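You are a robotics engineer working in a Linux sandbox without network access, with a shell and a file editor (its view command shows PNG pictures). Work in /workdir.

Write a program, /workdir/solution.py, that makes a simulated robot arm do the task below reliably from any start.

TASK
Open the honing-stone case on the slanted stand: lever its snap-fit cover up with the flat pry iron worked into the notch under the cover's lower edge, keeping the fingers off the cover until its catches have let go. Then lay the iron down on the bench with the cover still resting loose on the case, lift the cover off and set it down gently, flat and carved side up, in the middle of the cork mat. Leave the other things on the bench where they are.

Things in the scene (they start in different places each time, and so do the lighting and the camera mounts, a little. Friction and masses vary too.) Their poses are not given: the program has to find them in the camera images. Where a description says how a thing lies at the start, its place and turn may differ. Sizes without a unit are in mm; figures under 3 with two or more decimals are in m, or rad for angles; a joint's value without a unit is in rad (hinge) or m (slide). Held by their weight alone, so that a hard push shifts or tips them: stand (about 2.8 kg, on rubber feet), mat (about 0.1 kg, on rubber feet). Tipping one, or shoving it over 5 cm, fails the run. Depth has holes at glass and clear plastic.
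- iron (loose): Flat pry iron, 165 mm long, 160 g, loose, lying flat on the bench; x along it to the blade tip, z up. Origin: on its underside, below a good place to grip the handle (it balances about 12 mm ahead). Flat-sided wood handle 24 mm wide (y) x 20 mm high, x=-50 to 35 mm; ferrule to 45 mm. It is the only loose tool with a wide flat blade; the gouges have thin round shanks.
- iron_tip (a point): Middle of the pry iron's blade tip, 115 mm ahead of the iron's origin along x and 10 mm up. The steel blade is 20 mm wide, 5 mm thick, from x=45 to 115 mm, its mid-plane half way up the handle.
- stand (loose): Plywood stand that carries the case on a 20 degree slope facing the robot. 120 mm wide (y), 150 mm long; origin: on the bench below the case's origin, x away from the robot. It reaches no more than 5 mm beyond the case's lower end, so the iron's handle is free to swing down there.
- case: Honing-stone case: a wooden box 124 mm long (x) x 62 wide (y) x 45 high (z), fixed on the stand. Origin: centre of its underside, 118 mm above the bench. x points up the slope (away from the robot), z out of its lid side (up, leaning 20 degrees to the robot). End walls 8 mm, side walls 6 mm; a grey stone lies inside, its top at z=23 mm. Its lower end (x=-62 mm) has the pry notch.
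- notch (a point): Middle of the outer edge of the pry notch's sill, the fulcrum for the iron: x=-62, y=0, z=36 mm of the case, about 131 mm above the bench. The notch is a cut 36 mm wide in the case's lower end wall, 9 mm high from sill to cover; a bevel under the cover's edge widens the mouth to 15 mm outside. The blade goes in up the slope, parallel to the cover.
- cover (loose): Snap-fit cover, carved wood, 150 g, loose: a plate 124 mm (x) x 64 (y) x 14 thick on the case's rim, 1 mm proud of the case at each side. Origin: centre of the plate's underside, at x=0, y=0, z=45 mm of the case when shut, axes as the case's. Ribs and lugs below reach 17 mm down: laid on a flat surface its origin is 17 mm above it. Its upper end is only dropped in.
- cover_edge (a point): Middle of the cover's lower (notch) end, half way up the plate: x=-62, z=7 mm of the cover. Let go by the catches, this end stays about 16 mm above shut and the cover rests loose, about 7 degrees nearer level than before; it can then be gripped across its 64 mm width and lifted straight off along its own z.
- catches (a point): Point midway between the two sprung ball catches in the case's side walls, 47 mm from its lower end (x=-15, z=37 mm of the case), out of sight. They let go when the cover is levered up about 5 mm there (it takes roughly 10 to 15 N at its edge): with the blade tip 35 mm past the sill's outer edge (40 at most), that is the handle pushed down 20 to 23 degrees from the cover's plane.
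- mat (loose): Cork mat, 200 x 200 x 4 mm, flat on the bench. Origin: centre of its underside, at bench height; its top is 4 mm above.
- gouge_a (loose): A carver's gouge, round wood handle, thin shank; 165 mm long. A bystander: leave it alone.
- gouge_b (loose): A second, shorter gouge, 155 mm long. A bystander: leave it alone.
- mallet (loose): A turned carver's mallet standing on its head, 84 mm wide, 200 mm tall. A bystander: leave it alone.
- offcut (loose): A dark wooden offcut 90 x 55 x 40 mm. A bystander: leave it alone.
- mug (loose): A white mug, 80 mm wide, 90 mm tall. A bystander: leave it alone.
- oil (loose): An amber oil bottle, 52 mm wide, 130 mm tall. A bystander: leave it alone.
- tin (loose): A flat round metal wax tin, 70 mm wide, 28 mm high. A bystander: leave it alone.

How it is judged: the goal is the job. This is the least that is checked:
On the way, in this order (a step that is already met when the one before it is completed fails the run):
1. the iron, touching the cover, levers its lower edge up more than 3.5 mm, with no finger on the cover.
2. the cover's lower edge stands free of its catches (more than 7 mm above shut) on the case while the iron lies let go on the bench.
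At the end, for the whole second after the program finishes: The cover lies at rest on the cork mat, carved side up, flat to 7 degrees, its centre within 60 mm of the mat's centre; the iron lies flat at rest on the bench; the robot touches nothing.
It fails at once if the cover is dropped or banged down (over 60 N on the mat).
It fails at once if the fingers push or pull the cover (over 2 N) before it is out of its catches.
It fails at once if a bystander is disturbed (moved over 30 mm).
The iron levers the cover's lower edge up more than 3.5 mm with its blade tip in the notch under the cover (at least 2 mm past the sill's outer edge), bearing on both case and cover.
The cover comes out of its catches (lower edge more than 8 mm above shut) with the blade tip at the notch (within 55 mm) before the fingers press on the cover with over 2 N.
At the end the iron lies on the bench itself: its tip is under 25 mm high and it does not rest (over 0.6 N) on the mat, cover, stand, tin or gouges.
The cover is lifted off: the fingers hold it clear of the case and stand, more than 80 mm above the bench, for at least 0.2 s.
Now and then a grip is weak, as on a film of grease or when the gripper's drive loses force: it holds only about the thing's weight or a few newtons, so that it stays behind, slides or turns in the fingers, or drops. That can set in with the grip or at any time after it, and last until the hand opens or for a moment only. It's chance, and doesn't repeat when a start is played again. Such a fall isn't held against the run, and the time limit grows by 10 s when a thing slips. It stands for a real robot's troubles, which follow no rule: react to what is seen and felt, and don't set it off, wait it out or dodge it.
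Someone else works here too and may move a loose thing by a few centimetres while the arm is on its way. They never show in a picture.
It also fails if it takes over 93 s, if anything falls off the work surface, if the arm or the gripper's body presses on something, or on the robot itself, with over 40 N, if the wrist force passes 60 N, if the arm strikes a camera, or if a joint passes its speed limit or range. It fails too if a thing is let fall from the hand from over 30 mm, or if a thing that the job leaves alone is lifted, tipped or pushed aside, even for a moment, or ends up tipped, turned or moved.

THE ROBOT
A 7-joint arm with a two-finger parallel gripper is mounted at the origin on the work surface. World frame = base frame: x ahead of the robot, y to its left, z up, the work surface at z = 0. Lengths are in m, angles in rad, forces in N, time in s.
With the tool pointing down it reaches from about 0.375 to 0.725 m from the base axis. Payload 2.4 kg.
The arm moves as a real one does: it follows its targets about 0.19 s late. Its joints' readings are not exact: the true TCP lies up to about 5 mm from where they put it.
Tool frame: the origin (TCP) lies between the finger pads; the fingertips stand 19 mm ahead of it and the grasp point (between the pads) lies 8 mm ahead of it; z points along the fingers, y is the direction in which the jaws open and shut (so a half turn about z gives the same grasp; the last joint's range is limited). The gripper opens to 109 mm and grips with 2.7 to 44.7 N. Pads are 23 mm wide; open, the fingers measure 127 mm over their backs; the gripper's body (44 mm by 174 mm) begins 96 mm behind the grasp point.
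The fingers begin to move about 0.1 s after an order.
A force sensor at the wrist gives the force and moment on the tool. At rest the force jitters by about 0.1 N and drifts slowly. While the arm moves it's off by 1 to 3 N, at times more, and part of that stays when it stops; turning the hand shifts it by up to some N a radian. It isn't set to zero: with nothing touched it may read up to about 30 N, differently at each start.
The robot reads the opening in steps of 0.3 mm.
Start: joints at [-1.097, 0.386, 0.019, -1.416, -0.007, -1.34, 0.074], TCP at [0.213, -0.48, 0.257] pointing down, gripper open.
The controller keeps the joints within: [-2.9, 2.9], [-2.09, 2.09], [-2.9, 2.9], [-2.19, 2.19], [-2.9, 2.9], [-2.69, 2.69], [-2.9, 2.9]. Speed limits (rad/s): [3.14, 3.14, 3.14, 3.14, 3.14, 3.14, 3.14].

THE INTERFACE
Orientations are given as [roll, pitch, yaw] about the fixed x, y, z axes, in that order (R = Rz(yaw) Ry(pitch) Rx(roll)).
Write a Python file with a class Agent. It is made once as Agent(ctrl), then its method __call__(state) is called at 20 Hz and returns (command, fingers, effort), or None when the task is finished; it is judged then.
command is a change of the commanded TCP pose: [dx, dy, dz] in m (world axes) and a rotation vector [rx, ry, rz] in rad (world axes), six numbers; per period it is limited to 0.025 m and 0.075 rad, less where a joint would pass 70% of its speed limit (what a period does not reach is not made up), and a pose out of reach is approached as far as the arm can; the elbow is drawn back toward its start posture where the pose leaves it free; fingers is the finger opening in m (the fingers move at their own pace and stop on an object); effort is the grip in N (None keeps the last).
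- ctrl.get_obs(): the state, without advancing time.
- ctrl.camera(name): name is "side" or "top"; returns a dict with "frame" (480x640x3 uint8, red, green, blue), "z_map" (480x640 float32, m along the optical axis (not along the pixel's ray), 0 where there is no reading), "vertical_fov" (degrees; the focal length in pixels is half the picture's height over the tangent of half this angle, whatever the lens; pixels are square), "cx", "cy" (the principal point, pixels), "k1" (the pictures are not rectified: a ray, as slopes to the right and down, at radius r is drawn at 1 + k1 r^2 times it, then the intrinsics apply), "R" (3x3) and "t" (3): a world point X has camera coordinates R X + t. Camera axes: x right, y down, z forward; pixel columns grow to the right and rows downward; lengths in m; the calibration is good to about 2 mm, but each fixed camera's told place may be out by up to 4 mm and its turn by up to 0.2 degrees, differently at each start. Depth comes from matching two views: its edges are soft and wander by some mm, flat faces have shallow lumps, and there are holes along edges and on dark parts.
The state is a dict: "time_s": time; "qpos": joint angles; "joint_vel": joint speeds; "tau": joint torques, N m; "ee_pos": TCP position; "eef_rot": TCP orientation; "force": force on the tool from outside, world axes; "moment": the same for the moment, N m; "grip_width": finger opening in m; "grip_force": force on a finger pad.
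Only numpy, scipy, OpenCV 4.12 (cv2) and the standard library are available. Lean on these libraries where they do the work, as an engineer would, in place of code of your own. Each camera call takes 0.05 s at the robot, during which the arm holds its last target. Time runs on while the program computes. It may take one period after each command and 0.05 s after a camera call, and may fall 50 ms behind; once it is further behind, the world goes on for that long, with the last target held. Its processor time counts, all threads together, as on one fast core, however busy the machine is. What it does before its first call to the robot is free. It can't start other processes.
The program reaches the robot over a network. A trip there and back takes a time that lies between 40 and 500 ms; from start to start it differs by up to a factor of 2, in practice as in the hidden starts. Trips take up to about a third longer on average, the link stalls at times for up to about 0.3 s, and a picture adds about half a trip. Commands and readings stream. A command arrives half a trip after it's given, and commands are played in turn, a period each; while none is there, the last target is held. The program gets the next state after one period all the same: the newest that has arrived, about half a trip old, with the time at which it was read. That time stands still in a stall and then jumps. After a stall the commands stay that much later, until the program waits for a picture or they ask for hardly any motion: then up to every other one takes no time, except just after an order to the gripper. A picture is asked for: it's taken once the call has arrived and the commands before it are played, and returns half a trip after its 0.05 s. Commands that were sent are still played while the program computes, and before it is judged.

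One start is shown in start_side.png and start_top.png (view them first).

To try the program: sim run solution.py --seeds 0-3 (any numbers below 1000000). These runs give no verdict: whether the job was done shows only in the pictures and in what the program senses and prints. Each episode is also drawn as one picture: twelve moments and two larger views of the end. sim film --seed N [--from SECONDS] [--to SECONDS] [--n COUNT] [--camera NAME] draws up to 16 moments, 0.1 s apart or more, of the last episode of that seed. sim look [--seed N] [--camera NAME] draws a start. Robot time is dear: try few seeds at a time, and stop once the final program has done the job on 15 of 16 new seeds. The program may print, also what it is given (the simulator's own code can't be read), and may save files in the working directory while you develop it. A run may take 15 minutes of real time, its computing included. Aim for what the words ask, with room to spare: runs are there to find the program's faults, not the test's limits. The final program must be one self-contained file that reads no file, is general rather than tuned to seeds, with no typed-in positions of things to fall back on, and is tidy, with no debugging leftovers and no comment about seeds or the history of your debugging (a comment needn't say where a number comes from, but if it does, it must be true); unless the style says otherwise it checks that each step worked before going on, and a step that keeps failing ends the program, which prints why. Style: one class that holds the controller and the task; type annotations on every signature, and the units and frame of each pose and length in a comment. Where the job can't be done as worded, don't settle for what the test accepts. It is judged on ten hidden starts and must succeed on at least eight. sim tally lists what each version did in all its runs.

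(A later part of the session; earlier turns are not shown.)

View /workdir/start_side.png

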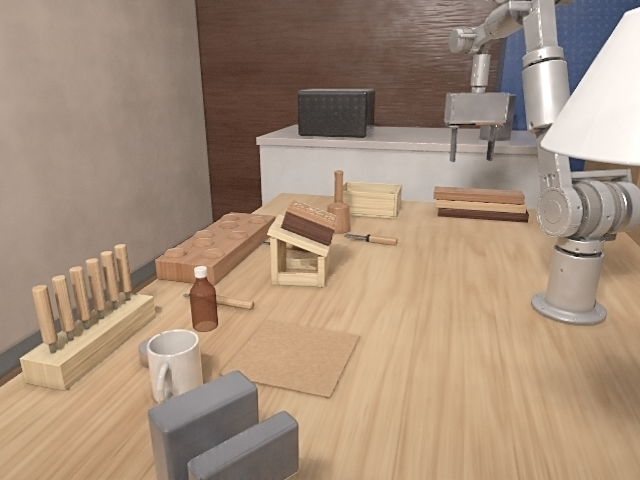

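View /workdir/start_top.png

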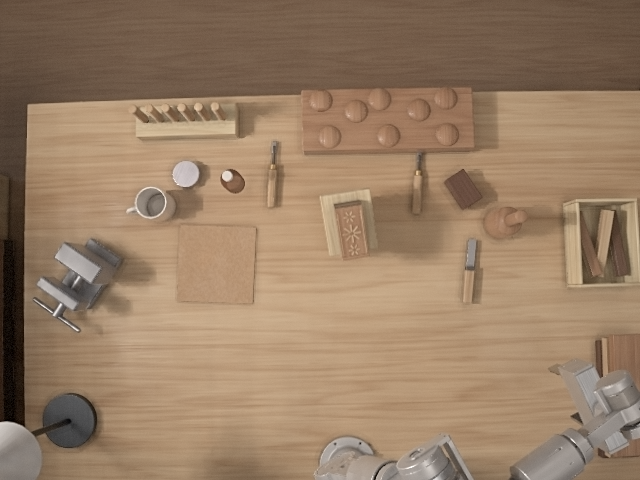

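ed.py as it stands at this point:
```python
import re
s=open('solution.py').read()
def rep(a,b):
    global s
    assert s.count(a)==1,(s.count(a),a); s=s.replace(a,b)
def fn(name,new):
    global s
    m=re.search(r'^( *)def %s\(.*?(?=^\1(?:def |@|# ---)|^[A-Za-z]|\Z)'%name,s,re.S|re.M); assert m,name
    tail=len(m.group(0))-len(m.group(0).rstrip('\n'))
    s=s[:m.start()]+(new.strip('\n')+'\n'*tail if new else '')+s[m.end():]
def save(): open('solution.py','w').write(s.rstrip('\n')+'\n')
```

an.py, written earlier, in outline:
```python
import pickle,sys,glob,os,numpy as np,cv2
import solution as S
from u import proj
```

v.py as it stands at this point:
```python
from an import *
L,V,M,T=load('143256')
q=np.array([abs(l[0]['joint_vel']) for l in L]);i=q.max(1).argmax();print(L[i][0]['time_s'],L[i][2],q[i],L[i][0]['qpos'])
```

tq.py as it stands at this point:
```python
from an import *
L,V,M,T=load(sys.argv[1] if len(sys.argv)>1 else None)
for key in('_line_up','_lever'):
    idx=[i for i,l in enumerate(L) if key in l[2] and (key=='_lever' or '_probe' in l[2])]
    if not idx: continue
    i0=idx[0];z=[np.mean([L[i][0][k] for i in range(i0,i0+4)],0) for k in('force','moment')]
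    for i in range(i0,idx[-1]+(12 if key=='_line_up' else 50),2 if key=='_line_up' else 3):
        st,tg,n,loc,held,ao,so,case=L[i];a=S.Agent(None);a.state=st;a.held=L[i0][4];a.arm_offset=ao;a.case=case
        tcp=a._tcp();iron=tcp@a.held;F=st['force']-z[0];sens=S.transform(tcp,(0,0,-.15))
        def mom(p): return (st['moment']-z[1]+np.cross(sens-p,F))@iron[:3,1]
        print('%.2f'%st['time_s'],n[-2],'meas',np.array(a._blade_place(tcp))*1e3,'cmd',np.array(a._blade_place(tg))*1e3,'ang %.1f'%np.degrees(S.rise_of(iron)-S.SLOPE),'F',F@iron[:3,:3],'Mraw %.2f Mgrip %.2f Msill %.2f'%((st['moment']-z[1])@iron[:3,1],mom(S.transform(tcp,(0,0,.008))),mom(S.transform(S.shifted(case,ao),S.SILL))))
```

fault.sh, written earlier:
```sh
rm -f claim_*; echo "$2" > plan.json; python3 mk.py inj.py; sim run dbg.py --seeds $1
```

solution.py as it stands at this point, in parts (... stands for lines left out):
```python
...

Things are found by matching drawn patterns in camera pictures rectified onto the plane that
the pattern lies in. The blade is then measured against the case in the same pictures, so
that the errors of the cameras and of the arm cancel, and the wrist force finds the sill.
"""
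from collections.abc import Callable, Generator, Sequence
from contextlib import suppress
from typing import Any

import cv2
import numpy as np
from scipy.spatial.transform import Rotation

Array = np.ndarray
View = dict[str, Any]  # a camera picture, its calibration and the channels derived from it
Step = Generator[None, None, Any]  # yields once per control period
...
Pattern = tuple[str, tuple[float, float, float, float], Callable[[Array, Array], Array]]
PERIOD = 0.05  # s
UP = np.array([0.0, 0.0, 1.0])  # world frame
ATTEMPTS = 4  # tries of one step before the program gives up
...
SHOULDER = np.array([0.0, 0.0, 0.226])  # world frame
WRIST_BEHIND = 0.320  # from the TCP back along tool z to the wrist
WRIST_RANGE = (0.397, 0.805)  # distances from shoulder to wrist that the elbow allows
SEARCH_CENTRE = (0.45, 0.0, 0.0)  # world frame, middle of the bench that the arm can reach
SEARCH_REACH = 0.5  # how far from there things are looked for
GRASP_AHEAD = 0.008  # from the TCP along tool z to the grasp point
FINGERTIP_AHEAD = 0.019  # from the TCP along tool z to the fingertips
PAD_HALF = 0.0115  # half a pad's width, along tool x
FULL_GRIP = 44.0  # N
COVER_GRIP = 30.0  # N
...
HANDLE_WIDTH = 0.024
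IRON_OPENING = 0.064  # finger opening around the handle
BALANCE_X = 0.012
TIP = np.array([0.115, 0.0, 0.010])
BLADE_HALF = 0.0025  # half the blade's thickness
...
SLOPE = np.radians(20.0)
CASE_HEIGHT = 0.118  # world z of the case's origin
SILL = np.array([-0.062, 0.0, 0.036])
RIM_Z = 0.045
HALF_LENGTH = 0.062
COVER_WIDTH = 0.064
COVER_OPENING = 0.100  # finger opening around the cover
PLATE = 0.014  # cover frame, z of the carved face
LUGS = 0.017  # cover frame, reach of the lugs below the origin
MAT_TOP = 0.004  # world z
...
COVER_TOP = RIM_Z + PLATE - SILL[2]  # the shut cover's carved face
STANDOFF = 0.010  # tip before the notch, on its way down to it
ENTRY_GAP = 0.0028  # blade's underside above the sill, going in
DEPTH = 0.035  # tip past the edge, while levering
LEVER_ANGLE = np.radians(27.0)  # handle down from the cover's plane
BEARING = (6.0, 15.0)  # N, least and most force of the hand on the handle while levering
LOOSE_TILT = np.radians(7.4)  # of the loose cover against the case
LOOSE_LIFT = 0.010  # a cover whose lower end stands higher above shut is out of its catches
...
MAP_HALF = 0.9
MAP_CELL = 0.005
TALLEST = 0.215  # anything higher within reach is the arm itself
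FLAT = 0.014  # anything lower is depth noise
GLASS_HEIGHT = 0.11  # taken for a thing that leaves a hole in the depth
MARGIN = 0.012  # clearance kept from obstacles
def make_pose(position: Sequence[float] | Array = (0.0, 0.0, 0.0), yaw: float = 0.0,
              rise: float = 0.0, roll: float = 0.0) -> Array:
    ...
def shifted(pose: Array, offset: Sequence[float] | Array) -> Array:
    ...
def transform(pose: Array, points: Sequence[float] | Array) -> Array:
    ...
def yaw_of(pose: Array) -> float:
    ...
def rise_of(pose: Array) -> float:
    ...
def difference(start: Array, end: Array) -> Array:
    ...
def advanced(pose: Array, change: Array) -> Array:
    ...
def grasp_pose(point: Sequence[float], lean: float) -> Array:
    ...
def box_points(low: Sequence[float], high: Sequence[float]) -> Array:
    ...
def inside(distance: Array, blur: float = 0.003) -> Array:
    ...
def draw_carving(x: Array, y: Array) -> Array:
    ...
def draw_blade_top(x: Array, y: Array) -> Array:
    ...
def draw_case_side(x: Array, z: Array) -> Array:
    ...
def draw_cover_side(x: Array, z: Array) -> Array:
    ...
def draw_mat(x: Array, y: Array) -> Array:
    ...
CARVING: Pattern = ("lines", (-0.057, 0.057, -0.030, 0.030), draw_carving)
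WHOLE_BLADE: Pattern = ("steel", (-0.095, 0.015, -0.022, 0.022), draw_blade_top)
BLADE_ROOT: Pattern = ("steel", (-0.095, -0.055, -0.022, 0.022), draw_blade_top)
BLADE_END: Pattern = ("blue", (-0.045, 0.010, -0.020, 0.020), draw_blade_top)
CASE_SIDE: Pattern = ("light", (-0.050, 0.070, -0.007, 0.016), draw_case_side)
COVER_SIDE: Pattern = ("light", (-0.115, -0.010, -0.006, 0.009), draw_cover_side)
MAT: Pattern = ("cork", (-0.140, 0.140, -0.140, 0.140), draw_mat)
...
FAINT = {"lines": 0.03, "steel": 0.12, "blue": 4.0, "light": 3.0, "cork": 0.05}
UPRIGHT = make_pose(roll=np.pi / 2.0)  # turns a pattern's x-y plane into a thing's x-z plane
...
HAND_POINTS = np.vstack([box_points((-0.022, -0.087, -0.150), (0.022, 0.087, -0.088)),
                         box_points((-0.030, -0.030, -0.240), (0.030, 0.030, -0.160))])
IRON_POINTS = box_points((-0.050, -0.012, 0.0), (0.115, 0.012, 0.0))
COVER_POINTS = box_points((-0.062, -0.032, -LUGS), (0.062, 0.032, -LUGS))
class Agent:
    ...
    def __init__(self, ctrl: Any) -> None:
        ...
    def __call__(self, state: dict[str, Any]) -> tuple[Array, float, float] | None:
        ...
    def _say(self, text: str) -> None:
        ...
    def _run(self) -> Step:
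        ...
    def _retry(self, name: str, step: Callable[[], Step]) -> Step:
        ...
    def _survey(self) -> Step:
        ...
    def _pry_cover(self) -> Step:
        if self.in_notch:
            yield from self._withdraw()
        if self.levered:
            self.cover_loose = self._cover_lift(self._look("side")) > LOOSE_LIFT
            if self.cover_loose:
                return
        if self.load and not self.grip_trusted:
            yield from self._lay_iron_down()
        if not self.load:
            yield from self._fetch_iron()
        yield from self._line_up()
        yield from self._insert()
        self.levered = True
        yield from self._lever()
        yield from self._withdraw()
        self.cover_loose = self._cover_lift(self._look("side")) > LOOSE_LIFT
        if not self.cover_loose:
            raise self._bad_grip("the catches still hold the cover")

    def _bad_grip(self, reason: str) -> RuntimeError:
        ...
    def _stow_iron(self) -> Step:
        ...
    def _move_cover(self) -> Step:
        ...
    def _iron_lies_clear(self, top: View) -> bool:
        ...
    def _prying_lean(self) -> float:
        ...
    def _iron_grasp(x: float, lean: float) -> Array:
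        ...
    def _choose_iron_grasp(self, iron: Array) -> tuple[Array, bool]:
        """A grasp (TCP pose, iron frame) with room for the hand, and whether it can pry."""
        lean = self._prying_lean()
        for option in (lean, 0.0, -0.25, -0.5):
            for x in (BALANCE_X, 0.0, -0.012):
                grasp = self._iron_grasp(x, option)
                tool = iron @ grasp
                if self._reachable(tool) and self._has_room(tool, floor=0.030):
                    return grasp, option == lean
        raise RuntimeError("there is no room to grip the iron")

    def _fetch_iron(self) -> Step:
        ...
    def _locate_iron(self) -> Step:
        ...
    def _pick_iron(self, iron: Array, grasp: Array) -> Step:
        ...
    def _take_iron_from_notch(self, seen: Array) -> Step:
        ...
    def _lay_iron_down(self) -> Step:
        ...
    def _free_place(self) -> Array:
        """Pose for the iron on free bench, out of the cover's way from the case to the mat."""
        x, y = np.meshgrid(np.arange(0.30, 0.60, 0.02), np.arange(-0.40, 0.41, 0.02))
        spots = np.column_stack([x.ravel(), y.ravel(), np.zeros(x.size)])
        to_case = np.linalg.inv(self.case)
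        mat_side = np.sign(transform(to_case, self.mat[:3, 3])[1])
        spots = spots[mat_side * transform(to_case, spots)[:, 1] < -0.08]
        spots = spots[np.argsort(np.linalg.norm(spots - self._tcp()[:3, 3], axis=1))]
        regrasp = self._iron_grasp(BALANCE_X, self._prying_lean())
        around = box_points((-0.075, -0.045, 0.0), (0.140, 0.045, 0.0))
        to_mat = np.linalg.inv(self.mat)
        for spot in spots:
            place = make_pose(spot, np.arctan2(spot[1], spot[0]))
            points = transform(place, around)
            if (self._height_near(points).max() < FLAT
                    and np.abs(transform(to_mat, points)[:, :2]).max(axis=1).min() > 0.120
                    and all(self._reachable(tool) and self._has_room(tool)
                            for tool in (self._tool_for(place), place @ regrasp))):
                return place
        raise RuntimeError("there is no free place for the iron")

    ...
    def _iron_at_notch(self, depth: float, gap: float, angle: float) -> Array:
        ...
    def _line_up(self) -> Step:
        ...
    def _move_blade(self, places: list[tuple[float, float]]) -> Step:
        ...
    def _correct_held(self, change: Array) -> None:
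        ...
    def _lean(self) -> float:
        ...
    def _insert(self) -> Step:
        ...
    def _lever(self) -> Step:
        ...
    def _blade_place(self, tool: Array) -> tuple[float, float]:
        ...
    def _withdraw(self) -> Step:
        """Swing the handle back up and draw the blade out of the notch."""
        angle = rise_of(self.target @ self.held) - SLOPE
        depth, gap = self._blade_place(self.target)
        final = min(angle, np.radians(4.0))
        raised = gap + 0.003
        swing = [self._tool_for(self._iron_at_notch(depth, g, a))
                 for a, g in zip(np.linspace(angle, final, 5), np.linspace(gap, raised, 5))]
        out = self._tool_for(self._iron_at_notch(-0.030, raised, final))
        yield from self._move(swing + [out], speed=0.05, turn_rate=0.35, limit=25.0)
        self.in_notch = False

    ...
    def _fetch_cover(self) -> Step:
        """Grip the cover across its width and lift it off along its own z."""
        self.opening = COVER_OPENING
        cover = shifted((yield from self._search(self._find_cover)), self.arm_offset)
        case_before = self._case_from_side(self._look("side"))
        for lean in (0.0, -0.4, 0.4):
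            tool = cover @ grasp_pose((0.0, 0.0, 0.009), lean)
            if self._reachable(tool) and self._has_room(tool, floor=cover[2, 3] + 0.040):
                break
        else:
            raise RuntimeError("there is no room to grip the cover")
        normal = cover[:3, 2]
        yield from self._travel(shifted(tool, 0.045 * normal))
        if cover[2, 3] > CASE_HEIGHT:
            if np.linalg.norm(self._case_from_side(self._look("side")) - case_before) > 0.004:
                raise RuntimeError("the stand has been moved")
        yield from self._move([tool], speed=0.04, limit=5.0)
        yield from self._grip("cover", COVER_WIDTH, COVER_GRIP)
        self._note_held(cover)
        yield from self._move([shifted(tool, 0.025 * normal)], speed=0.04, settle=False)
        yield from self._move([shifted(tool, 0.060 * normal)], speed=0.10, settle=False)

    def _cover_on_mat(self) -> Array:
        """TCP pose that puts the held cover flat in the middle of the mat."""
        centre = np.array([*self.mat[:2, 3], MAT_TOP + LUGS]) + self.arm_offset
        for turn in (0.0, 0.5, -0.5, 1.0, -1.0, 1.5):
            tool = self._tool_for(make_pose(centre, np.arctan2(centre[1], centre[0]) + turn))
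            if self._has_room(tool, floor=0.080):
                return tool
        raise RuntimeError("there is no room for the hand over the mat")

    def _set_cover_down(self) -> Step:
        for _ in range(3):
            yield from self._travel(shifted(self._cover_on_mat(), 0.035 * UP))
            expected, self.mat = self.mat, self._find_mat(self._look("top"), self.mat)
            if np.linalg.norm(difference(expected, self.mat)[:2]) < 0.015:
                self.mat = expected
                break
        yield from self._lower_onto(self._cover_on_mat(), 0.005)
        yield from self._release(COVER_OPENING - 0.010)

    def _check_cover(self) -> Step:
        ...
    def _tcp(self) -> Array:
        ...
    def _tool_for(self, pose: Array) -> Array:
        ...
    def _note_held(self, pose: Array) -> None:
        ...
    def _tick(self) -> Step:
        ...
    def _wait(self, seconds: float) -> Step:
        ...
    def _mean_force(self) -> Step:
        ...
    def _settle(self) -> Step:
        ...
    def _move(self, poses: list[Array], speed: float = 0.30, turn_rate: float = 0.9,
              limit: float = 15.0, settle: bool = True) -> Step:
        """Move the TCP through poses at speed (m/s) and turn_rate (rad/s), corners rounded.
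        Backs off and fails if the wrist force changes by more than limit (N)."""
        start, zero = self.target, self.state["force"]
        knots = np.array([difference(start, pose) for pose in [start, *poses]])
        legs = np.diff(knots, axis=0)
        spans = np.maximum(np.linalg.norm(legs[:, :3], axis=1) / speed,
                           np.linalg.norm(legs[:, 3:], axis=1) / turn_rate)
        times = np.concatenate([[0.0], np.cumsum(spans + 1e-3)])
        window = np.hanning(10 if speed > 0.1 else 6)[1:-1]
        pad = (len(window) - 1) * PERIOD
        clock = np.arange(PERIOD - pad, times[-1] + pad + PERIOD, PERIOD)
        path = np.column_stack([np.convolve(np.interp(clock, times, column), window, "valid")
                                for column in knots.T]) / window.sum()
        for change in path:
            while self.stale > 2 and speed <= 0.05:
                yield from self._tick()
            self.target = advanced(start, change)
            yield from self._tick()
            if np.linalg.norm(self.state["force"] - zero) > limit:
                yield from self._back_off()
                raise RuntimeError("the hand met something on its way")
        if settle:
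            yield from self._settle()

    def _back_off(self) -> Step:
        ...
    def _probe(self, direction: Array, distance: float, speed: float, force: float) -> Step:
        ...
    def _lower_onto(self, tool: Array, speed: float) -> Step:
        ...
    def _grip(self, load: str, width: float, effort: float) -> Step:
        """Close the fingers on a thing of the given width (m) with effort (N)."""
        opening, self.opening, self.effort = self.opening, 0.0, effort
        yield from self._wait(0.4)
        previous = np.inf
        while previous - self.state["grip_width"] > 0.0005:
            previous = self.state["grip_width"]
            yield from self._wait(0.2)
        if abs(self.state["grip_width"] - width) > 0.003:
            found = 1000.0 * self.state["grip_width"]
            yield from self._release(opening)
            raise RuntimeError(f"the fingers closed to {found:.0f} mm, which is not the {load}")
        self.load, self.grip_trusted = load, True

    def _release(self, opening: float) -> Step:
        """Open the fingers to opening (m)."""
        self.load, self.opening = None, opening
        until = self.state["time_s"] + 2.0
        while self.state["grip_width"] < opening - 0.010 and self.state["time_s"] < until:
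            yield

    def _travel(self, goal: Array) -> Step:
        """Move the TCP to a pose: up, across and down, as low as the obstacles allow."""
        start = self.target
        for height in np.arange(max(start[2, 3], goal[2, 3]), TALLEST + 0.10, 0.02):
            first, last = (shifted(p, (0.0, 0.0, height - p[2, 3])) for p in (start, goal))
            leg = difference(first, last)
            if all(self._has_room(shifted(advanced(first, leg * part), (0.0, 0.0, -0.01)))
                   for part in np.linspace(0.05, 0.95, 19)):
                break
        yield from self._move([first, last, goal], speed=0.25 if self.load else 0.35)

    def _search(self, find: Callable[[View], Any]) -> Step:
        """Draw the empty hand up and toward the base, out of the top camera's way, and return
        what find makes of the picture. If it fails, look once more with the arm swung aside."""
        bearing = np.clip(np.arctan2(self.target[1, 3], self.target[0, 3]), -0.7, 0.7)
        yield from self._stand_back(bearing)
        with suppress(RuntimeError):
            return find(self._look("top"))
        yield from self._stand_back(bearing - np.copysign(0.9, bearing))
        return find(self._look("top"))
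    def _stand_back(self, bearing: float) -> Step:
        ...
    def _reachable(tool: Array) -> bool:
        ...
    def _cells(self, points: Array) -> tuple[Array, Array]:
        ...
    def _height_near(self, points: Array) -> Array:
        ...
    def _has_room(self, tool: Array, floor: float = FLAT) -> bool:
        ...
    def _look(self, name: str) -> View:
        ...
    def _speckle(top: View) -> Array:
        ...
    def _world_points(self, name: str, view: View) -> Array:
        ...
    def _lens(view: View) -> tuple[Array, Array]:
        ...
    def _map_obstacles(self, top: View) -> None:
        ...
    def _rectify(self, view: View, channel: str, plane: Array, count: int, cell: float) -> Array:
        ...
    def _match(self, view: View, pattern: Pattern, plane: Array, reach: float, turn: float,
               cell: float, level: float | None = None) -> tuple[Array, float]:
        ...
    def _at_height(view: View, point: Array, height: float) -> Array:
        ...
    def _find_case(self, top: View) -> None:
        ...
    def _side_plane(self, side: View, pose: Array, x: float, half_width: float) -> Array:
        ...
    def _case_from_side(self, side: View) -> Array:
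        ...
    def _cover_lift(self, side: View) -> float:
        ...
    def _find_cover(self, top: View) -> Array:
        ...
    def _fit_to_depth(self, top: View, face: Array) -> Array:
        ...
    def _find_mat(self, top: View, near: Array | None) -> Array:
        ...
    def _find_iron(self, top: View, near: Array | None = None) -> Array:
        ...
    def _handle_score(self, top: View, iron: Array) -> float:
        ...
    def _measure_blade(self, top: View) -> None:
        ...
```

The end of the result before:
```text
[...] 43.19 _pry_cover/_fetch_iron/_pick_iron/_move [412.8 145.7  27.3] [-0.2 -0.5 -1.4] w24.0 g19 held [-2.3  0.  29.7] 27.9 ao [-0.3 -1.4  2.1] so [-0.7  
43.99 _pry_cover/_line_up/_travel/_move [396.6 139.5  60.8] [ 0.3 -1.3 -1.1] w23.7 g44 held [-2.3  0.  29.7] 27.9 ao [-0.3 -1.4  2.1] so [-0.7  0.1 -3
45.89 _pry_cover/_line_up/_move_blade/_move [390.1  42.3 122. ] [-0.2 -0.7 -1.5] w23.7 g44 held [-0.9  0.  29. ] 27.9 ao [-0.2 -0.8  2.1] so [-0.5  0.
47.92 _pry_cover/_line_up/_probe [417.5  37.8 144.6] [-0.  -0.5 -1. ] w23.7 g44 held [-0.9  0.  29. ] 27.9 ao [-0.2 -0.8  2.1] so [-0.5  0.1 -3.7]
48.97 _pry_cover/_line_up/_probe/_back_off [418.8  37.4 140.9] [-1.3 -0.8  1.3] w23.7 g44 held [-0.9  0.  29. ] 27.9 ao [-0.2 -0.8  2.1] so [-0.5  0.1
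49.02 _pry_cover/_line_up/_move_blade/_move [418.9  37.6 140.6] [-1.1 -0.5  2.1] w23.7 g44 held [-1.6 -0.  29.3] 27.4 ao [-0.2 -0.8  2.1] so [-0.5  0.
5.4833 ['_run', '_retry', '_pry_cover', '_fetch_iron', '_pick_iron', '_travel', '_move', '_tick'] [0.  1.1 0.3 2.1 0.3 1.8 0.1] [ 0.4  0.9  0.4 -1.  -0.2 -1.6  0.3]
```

```bash
cd /workdir; cat > e6.py <<'E'
from ed import *
rep('''        for lean in (0.0, -0.4, 0.4):
            tool = cover @ grasp_pose((0.0, 0.0, 0.009), lean)
            if self._reachable(tool) and self._has_room(tool, floor=cover[2, 3] + 0.040):
                break
        else:
            raise RuntimeError("there is no room to grip the cover")
        normal = cover[:3, 2]
''','''        tool = self._choose_cover_grasp(cover)
        normal = cover[:3, 2]
''')
rep('''        self.opening = COVER_OPENING
        cover = shifted(''','''        cover = shifted(''')
rep('''    def _cover_on_mat(self)''','''    def _choose_cover_grasp(self, cover: Array) -> Array:
        """TCP pose for gripping the cover: square on its middle, unless it has fallen so near
        something that the hand must open less, lean away or take it by an end."""
        for self.opening, lean, x in product((COVER_OPENING, COVER_WIDTH + 0.016),
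                                             (0.0, -0.4, 0.4, -0.8, 0.8), (0.0, -0.045, 0.045)):
            tool = cover @ grasp_pose((x, 0.0, 0.009), lean)
            if self._reachable(tool) and self._has_room(tool, floor=cover[2, 3] + 0.040):
                return tool
        raise RuntimeError("there is no room to grip the cover")

    def _cover_on_mat(self)''')
rep('''        for self.opening, lean, x in product((COVER_OPENING, COVER_WIDTH + 0.016),
                                             (0.0, -0.4, 0.4, -0.8, 0.8), (0.0, -0.045, 0.045)):
''','''        for opening, lean, x in product((COVER_OPENING, COVER_WIDTH + 0.016),
                                        (0.0, -0.4, 0.4, -0.8, 0.8), (0.0, -0.045, 0.045)):
            self.opening = opening
''')
rep('from typing import Any','from itertools import product\nfrom typing import Any')
rep('''(0.0, 0.5, -0.5, 1.0, -1.0, 1.5):''','''(0.0, 0.5, -0.5, 1.0, -1.0, 1.5, -1.5):''')
rep('if self._has_room(tool, floor=0.080):','if self._reachable(tool) and self._has_room(tool, floor=0.080):')
rep('''        for option in (lean, 0.0, -0.25, -0.5):
            for x in (BALANCE_X, 0.0, -0.012):
                grasp = self._iron_grasp(x, option)
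                tool = iron @ grasp
                if self._reachable(tool) and self._has_room(tool, floor=0.030):
                    return grasp, option == lean
''','''        for option, x in product((lean, 0.0, -0.3, 0.3, -0.6), (BALANCE_X, 0.0, -0.012)):
            grasp = self._iron_grasp(x, option)
            if self._reachable(iron @ grasp) and self._has_room(iron @ grasp, floor=0.030):
                return grasp, option == lean
''')
rep('''        spans = np.maximum(np.linalg.norm(legs[:, :3], axis=1) / speed,
                           np.linalg.norm(legs[:, 3:], axis=1) / turn_rate)''','''        spans = np.linalg.norm(legs / np.repeat((speed, turn_rate), 3), axis=1)''')
rep('speed=0.05, turn_rate=0.35, limit=25.0','speed=0.05, turn_rate=0.40, limit=25.0')
rep('self._iron_at_notch(-0.030, raised, final)','self._iron_at_notch(-0.035, raised, final)')
fn('_travel','''
    def _travel(self, goal: Array) -> Step:
        """Move the TCP to a pose: straight if there is room, else up, across and down, as low
        as the obstacles allow."""
        start = self.target
        heights = np.arange(max(start[2, 3], goal[2, 3]), TALLEST + 0.10, 0.02)
        routes = [[start, goal]] + [[shifted(end, (z - end[2, 3]) * UP) for end in (start, goal)]
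                                    for z in heights]
        for first, last in routes:
            leg = difference(first, last)
            if all(self._has_room(shifted(advanced(first, leg * part), -0.01 * UP))
                   for part in np.linspace(0.03, 0.97, 28)):
                break
        yield from self._move([first, last, goal], speed=0.25 if self.load else 0.35)
''')
rep('''        spots = spots[mat_side * transform(to_case, spots)[:, 1] < -0.08]
''','''        if self.cover_loose:
            spots = spots[mat_side * transform(to_case, spots)[:, 1] < -0.08]
''')
rep('''        self.load, self.grip_trusted = load, True
''','''        if self.state["grip_force"] < 0.5 * effort:
            yield from self._wait(0.4)
        if self.state["grip_force"] < 0.5 * effort:
            yield from self._release(opening)
            raise RuntimeError(f"the fingers do not press on the {load} as ordered")
        self.load, self.grip_trusted = load, True
''')
rep('yield from self._move([tool], speed=0.04, limit=5.0)','yield from self._move([tool], speed=0.05, limit=5.0)')
rep('shifted(self._cover_on_mat(), 0.035 * UP)','shifted(self._cover_on_mat(), 0.030 * UP)')
save()
E
python3 e6.py; cat > v.py <<'E'
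from an import *
L,V,M,T=load('69137')
class C:
    def camera(s,n): return s.v
c=C();a=S.Agent(c)
for st,n,v in V[:11]:
    if n=='top': c.v=v;a.state=st;top=a._look(n)
a.case=L[-1][7];a.mat=[m for m in M if m[2]=='MAT'][0][4]
cv=a._find_cover(top);t=a._choose_cover_grasp(cv);print(np.round(np.linalg.inv(cv)@t,3).tolist(),a.opening)
E
python3 v.py
bash fault.sh 20-20 '[["drop",["_set_cover_down","_travel"],0.6,0.35]]'; bash fault.sh 22-24 '[["weak",["_fetch_cover"],0,99],["reloc"],["weak",["_lever"],3.4,99]]'
```

```text
[[0.921, 0.0, -0.389, 0.048], [0.0, -1.0, -0.0, -0.0], [-0.389, 0.0, -0.921, 0.016], [0.0, 0.0, 0.0, 1.0]] 0.1
seed 20: ran (107.22 s, 2.86 s of it while the program computed)
  peaks (forces smoothed over 0.04 s; joint_speed as a share of its limit): {'wrist_N': 11.38, 'joint_speed': 0.36}; upsets: ['iron was moved 26 mm at 1.1 s']
  printed:
      0.0 s  surveying the bench
      0.0 s  prying the cover loose
    FAULT ['drop', ['_set_cover_down', '_travel'], 0.6, 0.35]
     17.5 s  setback: the iron has slipped in the fingers
     17.9 s  prying the cover loose
     40.2 s  setback: the iron has slipped in the fingers
     40.6 s  prying the cover loose
     75.2 s  laying the iron down
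     84.0 s  moving the cover to the mat
     92.1 s  setback: the cover slipped out of the fingers
     92.6 s  moving the cover to the mat
     98.1 s  setback: the cover's carved side is not in sight
     98.6 s  moving the cover to the mat
    101.1 s  setback: the cover's carved side is not in sight
    101.8 s  moving the cover to the mat
    105.0 s  setback: the cover's carved side is not in sight
    105.8 s  giving up: moving the cover to the mat failed 4 times, last because the cover's carved side is not in sight
    log 69137
seed 20 drawn, picture: /workdir/pics/film_49_20.png
1 run
seed 22: ran (58.03 s, 0.27 s of it while the program computed)
  peaks (forces smoothed over 0.04 s; joint_speed as a share of its limit): {'wrist_N': 9.25, 'joint_speed': 0.54}
  printed:
      0.0 s  surveying the bench
      0.0 s  prying the cover loose
    FAULT ['weak', ['_fetch_cover'], 0, 99]
     32.5 s  laying the iron down
     39.8 s  moving the cover to the mat
     56.4 s  the cover lies 2 mm from the middle of the mat
     56.4 s  done
    log 315162
seed 23: ran (57.55 s, 0.25 s of it while the program computed)
  peaks (forces smoothed over 0.04 s; joint_speed as a share of its limit): {'wrist_N': 9.68, 'joint_speed': 0.41}; upsets: ['iron was moved 27 mm at 2.6 s']
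  printed:
      0.0 s  surveying the bench
      0.0 s  prying the cover loose
    FAULT ['weak', ['_lever'], 3.4, 99]
     27.9 s  setback: the blade does not bear on the sill
     28.4 s  prying the cover loose
     31.3 s  laying the iron down
     38.4 s  moving the cover to the mat
     55.8 s  the cover lies 6 mm from the middle of the mat
     55.8 s  done
    log 6662
seed 24: ran (69.58 s, 0.51 s of it while the program computed)
  peaks (forces smoothed over 0.04 s; joint_speed as a share of its limit): {'wrist_N': 12.87, 'joint_speed': 0.37}; upsets: ['iron was moved 35 mm at 1.5 s']
  printed:
      0.0 s  surveying the bench
      0.0 s  prying the cover loose
    FAULT ['reloc']
     44.0 s  laying the iron down
     52.1 s  moving the cover to the mat
     67.9 s  the cover lies 2 mm from the middle of the mat
     67.9 s  done
    log 221853
seed 22 drawn, picture: /workdir/pics/film_52_22.png
seed 23 drawn, picture: /workdir/pics/film_52_23.png
seed 24 drawn, picture: /workdir/pics/film_52_24.png
3 run
```

```bash
cd /workdir; python3 an.py 69137 pmv | cut -c1-170 | awk '$1<62'| grep -v settle; python3 tq.py 69137 | head -30
```

View /workdir/pics/film_49_20.png

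```text
0.00 _survey [ 214.4 -478.8  254.9] [0. 0. 0.] w108.9 g0 held [0. 0. 0.] -0.0 ao [0. 0. 0.] so [0. 0. 0.]
0.03 _pry_cover/_fetch_iron/_locate_iron/_travel/_move [ 214.4 -478.8  254.9] [-0.1 -0.2  0.4] w108.9 g0 held [0. 0. 0.] -0.0 ao [0. 0. 0.] so [0. 0. 0.]
2.82 _pry_cover/_fetch_iron/_pick_iron/_travel/_move [ 355.5 -343.8   87.1] [-0.2  0.   0.1] w64.0 g0 held [0. 0. 0.] -0.0 ao [0. 0. 0.] so [0. 0. 0.]
4.67 _pry_cover/_fetch_iron/_pick_iron/_move [ 418.9 -330.9   58. ] [-0.2 -0.6  0.3] w64.0 g0 held [0. 0. 0.] -0.0 ao [0. 0. 0.] so [0. 0. 0.]
5.92 _pry_cover/_fetch_iron/_pick_iron/_probe [ 417.  -328.9   29.4] [-0.4 -0.5 -0. ] w64.0 g0 held [0. 0. 0.] -0.0 ao [0. 0. 0.] so [0. 0. 0.]
7.11 _pry_cover/_fetch_iron/_pick_iron/_probe/_back_off [ 417.2 -329.    25.1] [-0.1 -0.1  2.5] w64.0 g1 held [0. 0. 0.] -0.0 ao [0. 0. 0.] so [0. 0. 0.]
7.17 _pry_cover/_fetch_iron/_pick_iron/_move [ 417.1 -329.    25. ] [0.1 0.3 4.2] w64.0 g2 held [0. 0. 0.] -0.0 ao [0. 0. 0.] so [0. 0. 0.]
7.42 _pry_cover/_fetch_iron/_pick_iron/_grip/_wait [ 417.1 -329.    24.8] [1.4 0.7 8.9] w64.0 g4 held [0. 0. 0.] -0.0 ao [0. 0. 0.] so [0. 0. 0.]
8.47 _pry_cover/_fetch_iron/_pick_iron/_move [ 418.  -327.8   27.3] [-0.3 -0.6 -1.5] w23.7 g44 held [-1.3  0.  29.7] 32.1 ao [0.  0.  2.8] so [0. 0. 0.]
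9.27 _pry_cover/_line_up/_travel/_move [ 404.6 -328.1   52.3] [ 0.2  0.4 -1.2] w23.7 g44 held [-1.3  0.  29.7] 32.1 ao [0.  0.  2.8] so [0. 0. 0.]
11.72 _pry_cover/_line_up/_move_blade/_move [378.2  -0.4 115.5] [-0.3  0.  -1.4] w23.7 g44 held [-1.9  0.  30.1] 32.1 ao [-0.   4.6  2.8] so [4.9 0.  0.4]
14.12 _pry_cover/_line_up/_probe [405.3   4.4 145.1] [-0.9 -0.4 -2.1] w23.7 g44 held [-1.9  0.  30.1] 32.1 ao [-0.   4.6  2.8] so [4.9 0.  0.4]
17.53 _wait [411.7   5.2 127.5] [-1.2 -0.1 -1.1] w23.7 g44 held [ 8.6  0.  25.4] 39.9 ao [-0.   4.6  2.8] so [4.9 0.  0.4]
17.93 _pry_cover/_lay_iron_down/_travel/_move [412.2   5.2 126. ] [-0.6 -0.4 -0.9] w23.7 g44 held [ 8.6  0.  25.4] 39.9 ao [-0.   4.6  2.8] so [4.9 0.  0.4]
20.28 _pry_cover/_lay_iron_down/_lower_onto/_mean_force [329.7   0.   57.5] [-0.4 -0.  -1.3] w23.7 g44 held [ 8.6  0.  25.4] 39.9 ao [-0.   4.6  2.8] so [4.9 0.  0.4]
20.48 _pry_cover/_lay_iron_down/_lower_onto/_move [329.6   0.2  57.4] [-0.2 -0.2 -1.1] w23.7 g44 held [ 8.6  0.  25.4] 39.9 ao [-0.   4.6  2.8] so [4.9 0.  0.4]
21.88 _pry_cover/_lay_iron_down/_lower_onto [329.6   0.4  32.4] [-0.4 -0.2 -1.2] w23.7 g44 held [ 8.6  0.  25.4] 39.9 ao [-0.   4.6  2.8] so [4.9 0.  0.4]
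22.82 _pry_cover/_lay_iron_down/_lower_onto/_back_off [329.4   0.4  27.9] [ 1.1 -0.6  2.4] w23.7 g44 held [ 8.6  0.  25.4] 39.9 ao [-0.   4.6  2.8] so [4.9 0.  0.4]
22.88 _pry_cover/_lay_iron_down/_lower_onto/_wait [329.3   0.4  27.9] [ 1.5 -0.8  4.2] w23.7 g44 held [ 8.6  0.  25.4] 39.9 ao [-0.   4.6  2.8] so [4.9 0.  0.4]
23.18 _pry_cover/_lay_iron_down/_release [329.4   0.5  27.1] [ 0.2 -0.6  0.1] w23.7 g44 held [ 8.6  0.  25.4] 39.9 ao [-0.   4.6  2.8] so [4.9 0.  0.4]
23.83 _pry_cover/_lay_iron_down/_move [328.8   0.8  28.3] [-0.  -0.7  0.4] w64.0 g0 held [ 8.6  0.  25.4] 39.9 ao [-0.   4.6  2.8] so [4.9 0.  0.4]
24.33 _pry_cover/_fetch_iron/_locate_iron/_travel/_move [328.6   0.8  40.7] [-0.  -0.  -0.7] w64.0 g0 held [ 8.6  0.  25.4] 39.9 ao [-0.   4.6  2.8] so [4.9 0.  0.4]
26.48 _pry_cover/_fetch_iron/_pick_iron/_travel/_move [255.6   0.5 239.6] [-0.2 -0.5 -0. ] w64.0 g0 held [ 8.6  0.  25.4] 39.9 ao [-0.   4.6  2.8] so [4.9 0.  0.4]
28.41 _pry_cover/_fetch_iron/_pick_iron/_move [328.9  -2.5  57.1] [ 0.4 -0.2  0.9] w64.0 g0 held [ 8.6  0.  25.4] 39.9 ao [-0.   4.6  2.8] so [4.9 0.  0.4]
29.66 _pry_cover/_fetch_iron/_pick_iron/_probe [328.9  -2.6  29.5] [-0.4 -0.4  0.6] w64.0 g0 held [ 8.6  0.  25.4] 39.9 ao [-0.   4.6  2.8] so [4.9 0.  0.4]
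30.91 _pry_cover/_fetch_iron/_pick_iron/_probe/_back_off [328.9  -2.6  23.8] [ 0.2 -0.5  3.5] w64.0 g2 held [ 8.6  0.  25.4] 39.9 ao [-0.   4.6  2.8] so [4.9 0.  0.4]
30.96 _pry_cover/_fetch_iron/_pick_iron/_move [328.9  -2.6  23.6] [ 0.5 -0.5  5.7] w64.0 g3 held [ 8.6  0.  25.4] 39.9 ao [-0.   4.6  2.8] so [4.9 0.  0.4]
31.21 _pry_cover/_fetch_iron/_pick_iron/_grip/_wait [328.8  -2.6  23.5] [ 2.2 -0.3 11.4] w64.0 g6 held [ 8.6  0.  25.4] 39.9 ao [-0.   4.6  2.8] so [4.9 0.  0.4]
32.01 _pry_cover/_fetch_iron/_pick_iron/_move [328.7  -2.4  26.1] [-0.5 -0.4 -1.6] w23.7 g44 held [-1.2  0.  29.2] 30.1 ao [-0.   4.6  1.4] so [4.9 0.  0.4]
32.81 _pry_cover/_line_up/_travel/_move [309.5  -2.6  62.2] [-0.4 -0.2 -1.7] w23.7 g44 held [-1.2  0.  29.2] 30.1 ao [-0.   4.6  1.4] so [4.9 0.  0.4]
34.46 _pry_cover/_line_up/_move_blade/_move [375.8   4.8 116.4] [-0.7 -0.2 -2.3] w23.7 g44 held [-1.3  0.  29.2] 30.1 ao [-0.1  5.2  1.4] so [5.  0.  0.1]
36.83 _pry_cover/_line_up/_probe [403.3   5.5 143.4] [-0.9 -0.3 -1.7] w23.7 g44 held [-1.3  0.  29.2] 30.1 ao [-0.1  5.2  1.4] so [5.  0.  0.1]
40.23 _wait [409.9   5.6 125.8] [-0.4 -0.1 -1. ] w23.7 g44 held [ 8.7  0.  25.2] 37.9 ao [-0.1  5.2  1.4] so [5.  0.  0.1]
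40.62 _pry_cover/_lay_iron_down/_travel/_move [410.5   5.6 124.2] [-0.4 -0.4 -0.9] w23.7 g44 held [ 8.7  0.  25.2] 37.9 ao [-0.1  5.2  1.4] so [5.  0.  0.1]
43.12 _pry_cover/_lay_iron_down/_lower_onto/_mean_force [ 368.3 -102.    56.5] [ 0.1 -0.8 -1.2] w23.7 g44 held [ 8.7  0.  25.2] 37.9 ao [-0.1  5.2  1.4] so [5.  0.  0.1]
43.33 _pry_cover/_lay_iron_down/_lower_onto/_move [ 368.1 -101.9   56. ] [-0.4 -0.7 -1. ] w23.7 g44 held [ 8.7  0.  25.2] 37.9 ao [-0.1  5.2  1.4] so [5.  0.  0.1]
44.73 _pry_cover/_lay_iron_down/_lower_onto [ 368.2 -101.9   31.4] [-0.2 -0.2 -0.9] w23.7 g44 held [ 8.7  0.  25.2] 37.9 ao [-0.1  5.2  1.4] so [5.  0.  0.1]
45.62 _pry_cover/_lay_iron_down/_lower_onto/_back_off [ 368.1 -101.9   27.9] [ 0.9 -0.3  2.8] w23.7 g44 held [ 8.7  0.  25.2] 37.9 ao [-0.1  5.2  1.4] so [5.  0.  0.1]
45.67 _pry_cover/_lay_iron_down/_lower_onto/_wait [ 368.1 -101.9   27.8] [ 1.7 -0.6  5.1] w23.7 g44 held [ 8.7  0.  25.2] 37.9 ao [-0.1  5.2  1.4] so [5.  0.  0.1]
45.98 _pry_cover/_lay_iron_down/_release [ 368.3 -101.9   26.6] [ 1.  -1.   2.7] w23.7 g44 held [ 8.7  0.  25.2] 37.9 ao [-0.1  5.2  1.4] so [5.  0.  0.1]
46.48 _pry_cover/_lay_iron_down/_move [ 367.6 -101.4   28.1] [-0.2 -0.3  0.6] w54.1 g0 held [ 8.7  0.  25.2] 37.9 ao [-0.1  5.2  1.4] so [5.  0.  0.1]
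46.98 _pry_cover/_fetch_iron/_locate_iron/_travel/_move [ 366.5 -101.3   40.6] [-0.9 -1.1  1.4] w64.0 g0 held [ 8.7  0.  25.2] 37.9 ao [-0.1  5.2  1.4] so [5.  0.  0.1]
48.67 _pry_cover/_fetch_iron/_pick_iron/_travel/_move [294.9 -99.2 159.7] [-0.6 -0.3 -0.1] w64.0 g0 held [ 8.7  0.  25.2] 37.9 ao [-0.1  5.2  1.4] so [5.  0.  0.1]
50.50 _pry_cover/_fetch_iron/_pick_iron/_move [ 368.  -105.2   57.1] [-0.5 -0.2  0.3] w64.0 g0 held [ 8.7  0.  25.2] 37.9 ao [-0.1  5.2  1.4] so [5.  0.  0.1]
51.80 _pry_cover/_fetch_iron/_pick_iron/_probe [ 368.  -105.    29.4] [ 0.  -0.1  0.7] w64.0 g0 held [ 8.7  0.  25.2] 37.9 ao [-0.1  5.2  1.4] so [5.  0.  0.1]
52.85 _pry_cover/_fetch_iron/_pick_iron/_probe/_back_off [ 368.  -105.    24.1] [0.3 0.1 3. ] w64.0 g1 held [ 8.7  0.  25.2] 37.9 ao [-0.1  5.2  1.4] so [5.  0.  0.1]
52.90 _pry_cover/_fetch_iron/_pick_iron/_move [ 368. -105.   24.] [ 0.8 -0.1  5.2] w64.0 g2 held [ 8.7  0.  25.2] 37.9 ao [-0.1  5.2  1.4] so [5.  0.  0.1]
53.15 _pry_cover/_fetch_iron/_pick_iron/_grip/_wait [ 367.9 -104.9   23.9] [ 2.  -0.7  7.6] w64.0 g4 held [ 8.7  0.  25.2] 37.9 ao [-0.1  5.2  1.4] so [5.  0.  0.1]
53.95 _pry_cover/_fetch_iron/_pick_iron/_move [ 367.9 -104.7   26.4] [-0.1 -0.3 -1.9] w23.7 g44 held [-0.4  0.  29.3] 32.1 ao [-0.1  5.2  1.8] so [5.  0.  0.1]
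54.75 _pry_cover/_line_up/_travel/_move [348.9 -99.8  63.2] [ 0.3  0.2 -0.8] w23.7 g44 held [-0.4  0.  29.3] 32.1 ao [-0.1  5.2  1.8] so [5.  0.  0.1]
56.60 _pry_cover/_line_up/_move_blade/_move [377.3   5.  113.9] [-0.6 -0.3 -2.1] w23.7 g44 held [-2.7 -0.  30.8] 32.1 ao [-0.1  5.2  1.8] so [4.9 0.  0.4]
58.98 _pry_cover/_line_up/_probe [406.3   4.8 144.6] [-0.6 -0.4 -1.6] w23.7 g44 held [-2.7 -0.  30.8] 32.1 ao [-0.1  5.2  1.8] so [4.9 0.  0.4]
60.29 _pry_cover/_line_up/_probe/_back_off [408.6   5.6 139.1] [-1.4 -0.6 -0.3] w23.7 g44 held [-2.7 -0.  30.8] 32.1 ao [-0.1  5.2  1.8] so [4.9 0.  0.4]
60.33 _pry_cover/_line_up/_move_blade/_move [408.6   5.7 138.9] [-1.6 -0.4  0.2] w23.7 g44 held [-1.6  0.  30.3] 32.9 ao [-0.1  5.2  1.8] so [4.9 0.  0.4]
0.0 0 CARVING 0.72 [-58.   2.] 0.0
0.0 0 CARVING 0.76 [ 0. -1.] 0.0
0.0 0 CARVING 0.79 [-0.4  0.4] 0.6
0.0 0 MAT 0.80 [ 73.1 243.9] 2.8
0.0 0 WHOLE_BLADE 0.95 [  88.7 -352. ] -4.5
0.0 0 WHOLE_BLADE 0.96 [-1. -1.] 0.0
2.8 1 WHOLE_BLADE 0.93 [-24.  16.] 0.0
2.8 1 WHOLE_BLADE 0.96 [ 1. -2.] 0.0
11.7 2 CARVING 0.69 [-56.   2.] 0.0
11.7 2 CARVING 0.76 [ 1. -1.] 0.0
11.7 2 CARVING 0.79 [-0.4  0.4] 0.6
11.7 3 CASE_SIDE 0.98 [ 5. -1.] 0.0
11.7 3 CASE_SIDE 0.98 [-0.3 -0.3] 0.0
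11.7 2 BLADE_END 0.96 [ 1. -5.] 0.0
11.7 2 BLADE_END 0.95 [-0.   0.4] 0.0
26.5 4 WHOLE_BLADE 0.96 [-8. -4.] 0.0
26.5 4 WHOLE_BLADE 0.97 [ 1. -1.] -1.1
34.5 5 CARVING 0.67 [-54.  -4.] 0.0
34.5 5 CARVING 0.77 [1. 1.] 0.0
34.5 5 CARVING 0.79 [ 0.  -0.4] 0.6
34.5 6 CASE_SIDE 0.98 [ 5. -1.] 0.0
34.5 6 CASE_SIDE 0.98 [-0.3 -0.6] 0.0
34.5 5 BLADE_END 0.95 [ 2. -1.] -0.0
34.5 5 BLADE_END 0.95 [-0.4  0.4] -0.0
48.7 7 WHOLE_BLADE 0.96 [-8. -4.] -0.0
48.7 7 WHOLE_BLADE 0.97 [ 1. -1.] -1.1
56.6 8 CARVING 0.66 [-56.   0.] 0.0
56.6 8 CARVING 0.77 [ 0. -1.] 0.0
56.6 8 CARVING 0.79 [0.4 0. ] 0.6
56.6 9 CASE_SIDE 0.98 [ 5. -1.] 0.0
56.6 9 CASE_SIDE 0.98 [-0.3 -0.3] 0.0
56.6 8 BLADE_END 0.95 [-1. -0.] -0.0
56.6 8 BLADE_END 0.95 [ 0. -0.] -0.0
14.12 _probe meas [ 8.7 27.7] cmd [ 9.  27.7] ang -0.1 F [-0.2 -0.1 -0.1] Mraw -0.00 Mgrip -0.02 Msill -0.04
14.23 _probe meas [ 8.7 27.7] cmd [ 9.  27.1] ang -0.1 F [-0.1 -0.   0. ] Mraw 0.00 Mgrip -0.01 Msill -0.01
14.33 _probe meas [ 8.8 27.6] cmd [ 9.  26.5] ang -0.1 F [0.3 0.2 0. ] Mraw -0.00 Mgrip 0.04 Msill 0.06
14.43 _probe meas [ 8.8 27.2] cmd [ 9.  25.9] ang -0.1 F [0.3 0.2 0.3] Mraw -0.00 Mgrip 0.01 Msill 0.05
14.53 _probe meas [ 8.8 26.7] cmd [ 9.  25.3] ang -0.1 F [-0.   0.2  0.2] Mraw 0.00 Mgrip -0.01 Msill 0.00
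14.63 _probe meas [ 8.8 26.1] cmd [ 9.  24.7] ang -0.1 F [ 0.3 -0.   0.5] Mraw 0.01 Mgrip 0.01 Msill 0.07
14.73 _probe meas [ 8.8 25.6] cmd [ 9.  24.1] ang -0.1 F [ 0.4 -0.   0.6] Mraw -0.01 Mgrip -0.00 Msill 0.07
14.83 _probe meas [ 8.9 25.1] cmd [ 9.  23.5] ang -0.0 F [0.1 0.1 0.8] Mraw -0.00 Mgrip -0.05 Msill 0.02
14.93 _probe meas [ 8.9 24.5] cmd [ 9.  22.9] ang -0.0 F [-0.   0.1  0.4] Mraw -0.01 Mgrip -0.04 Msill -0.01
15.03 _probe meas [ 9.  23.9] cmd [ 9.  22.3] ang -0.0 F [0.3 0.2 0.2] Mraw 0.00 Mgrip 0.02 Msill 0.05
15.13 _probe meas [ 9.  23.4] cmd [ 9.  21.7] ang -0.0 F [ 0.2 -0.4  0.6] Mraw 0.01 Mgrip -0.02 Msill 0.04
15.23 _probe meas [ 9.  22.8] cmd [ 9.  21.1] ang -0.0 F [ 0.3 -0.5  0.5] Mraw 0.01 Mgrip 0.01 Msill 0.07
15.33 _probe meas [ 9.1 22.2] cmd [ 9.  20.5] ang -0.0 F [ 0.4 -0.3  0.5] Mraw -0.01 Mgrip 0.01 Msill 0.07
15.43 _probe meas [ 9.1 21.6] cmd [ 9.  19.9] ang -0.0 F [ 0.3 -0.   0.4] Mraw -0.00 Mgrip 0.00 Msill 0.05
15.53 _probe meas [ 9.2 21. ] cmd [ 9.  19.3] ang -0.0 F [ 0.2 -0.   0.4] Mraw 0.00 Mgrip -0.00 Msill 0.04
15.63 _probe meas [ 9.2 20.5] cmd [ 9.  18.7] ang -0.0 F [-0.2 -0.1  0.8] Mraw 0.02 Mgrip -0.07 Msill -0.00
15.73 _probe meas [ 9.3 19.9] cmd [ 9.  18.1] ang -0.0 F [ 0.2 -0.1  0.9] Mraw 0.03 Mgrip -0.03 Msill 0.07
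15.83 _probe meas [ 9.4 19.3] cmd [ 9.  17.5] ang -0.0 F [0.5 0.2 1. ] Mraw 0.02 Mgrip 0.01 Msill 0.11
15.93 _probe meas [ 9.4 18.7] cmd [ 9.  16.9] ang -0.0 F [0.4 0.1 1.2] Mraw 0.02 Mgrip -0.02 Msill 0.10
16.03 _probe meas [ 9.3 18. ] cmd [ 9.  16.3] ang -0.0 F [ 0.8 -0.   1. ] Mraw -0.01 Mgrip 0.02 Msill 0.13
16.12 _probe meas [ 9.2 17.5] cmd [ 9.  15.7] ang -0.0 F [0.6 0.1 0.6] Mraw -0.01 Mgrip 0.02 Msill 0.09
16.23 _probe meas [ 9.  16.7] cmd [ 9.  15.1] ang -0.0 F [0.4 0.2 0.2] Mraw -0.01 Mgrip 0.03 Msill 0.06
16.33 _probe meas [ 8.9 16.1] cmd [ 9.  14.5] ang -0.0 F [ 0.4 -0.2  0.9] Mraw -0.01 Mgrip -0.03 Msill 0.06
16.43 _probe meas [ 8.8 15.5] cmd [ 9.  13.9] ang -0.1 F [ 0.7 -0.2  1. ] Mraw -0.01 Mgrip -0.01 Msill 0.10
16.53 _probe meas [ 8.8 14.9] cmd [ 9.  13.3] ang -0.1 F [ 0.5 -0.6  1.1] Mraw 0.01 Mgrip -0.02 Msill 0.10
16.63 _probe meas [ 8.7 14.3] cmd [ 9.  12.7] ang -0.1 F [ 0.5 -0.1  0.8] Mraw 0.00 Mgrip 0.01 Msill 0.10
16.73 _probe meas [ 8.7 13.7] cmd [ 9.  12.1] ang -0.1 F [0.3 0.3 0.9] Mraw 0.03 Mgrip -0.01 Msill 0.08
16.83 _probe meas [ 8.7 13.1] cmd [ 9.  11.5] ang -0.1 F [ 0.  -0.   0.6] Mraw 0.02 Mgrip -0.02 Msill 0.04
16.93 _probe meas [ 8.7 12.5] cmd [ 9.  10.9] ang -0.1 F [ 0.5 -0.6  0.9] Mraw 0.03 Mgrip 0.02 Msill 0.12
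17.03 _probe meas [ 8.7 11.9] cmd [ 9.  10.3] ang -0.1 F [0.5 0.1 0.9] Mraw 0.03 Mgrip 0.01 Msill 0.11
Traceback (most recent call last):
  File "/workdir/tq.py", line 11, in <module>
    print('%.2f'%st['time_s'],n[-2],'meas',np.array(a._blade_place(tcp))*1e3,'cmd',np.array(a._blade_place(tg))*1e3,'ang %.1f'%np.degrees(S.rise_of(iron)-S.SLOPE),'F',F@iron[:3,:3],'Mraw %.2f Mgrip %.2f Msill %.2f'%((st['moment']-z[1])@iron[:3,1],mom(S.transform(tcp,(0,0,.008))),mom(S.transform(S.shifted(case,ao),S.SILL))))
    ~~~~~^^^^^^^^^^^^^^^^^^^^^^^^^^^^^^^^^^^^^^^^^^^^^^^^^^^^^^^^^^^^^^^^^^^^^^^^^^^^^^^^^^^^^^^^^^^^^^^^^^^^^^^^^^^^^^^^^^^^^^^^^^^^^^^^^^^^^^^^^^^^^^^^^^^^^^^^^^^^^^^^^^^^^^^^^^^^^^^^^^^^^^^^^^^^^^^^^^^^^^^^^^^^^^^^^^^^^^^^^^^^^^^^^^^^^^^^^^^^^^^^^^^^^^^^^^^^^^^^^^^^^^^^^^^^^^^^^^^^^^^^^^^^^^^^^^^^^^^^^^^^^^^^^^^^^^^^^^^^
BrokenPipeError: [Errno 32] Broken pipe
```

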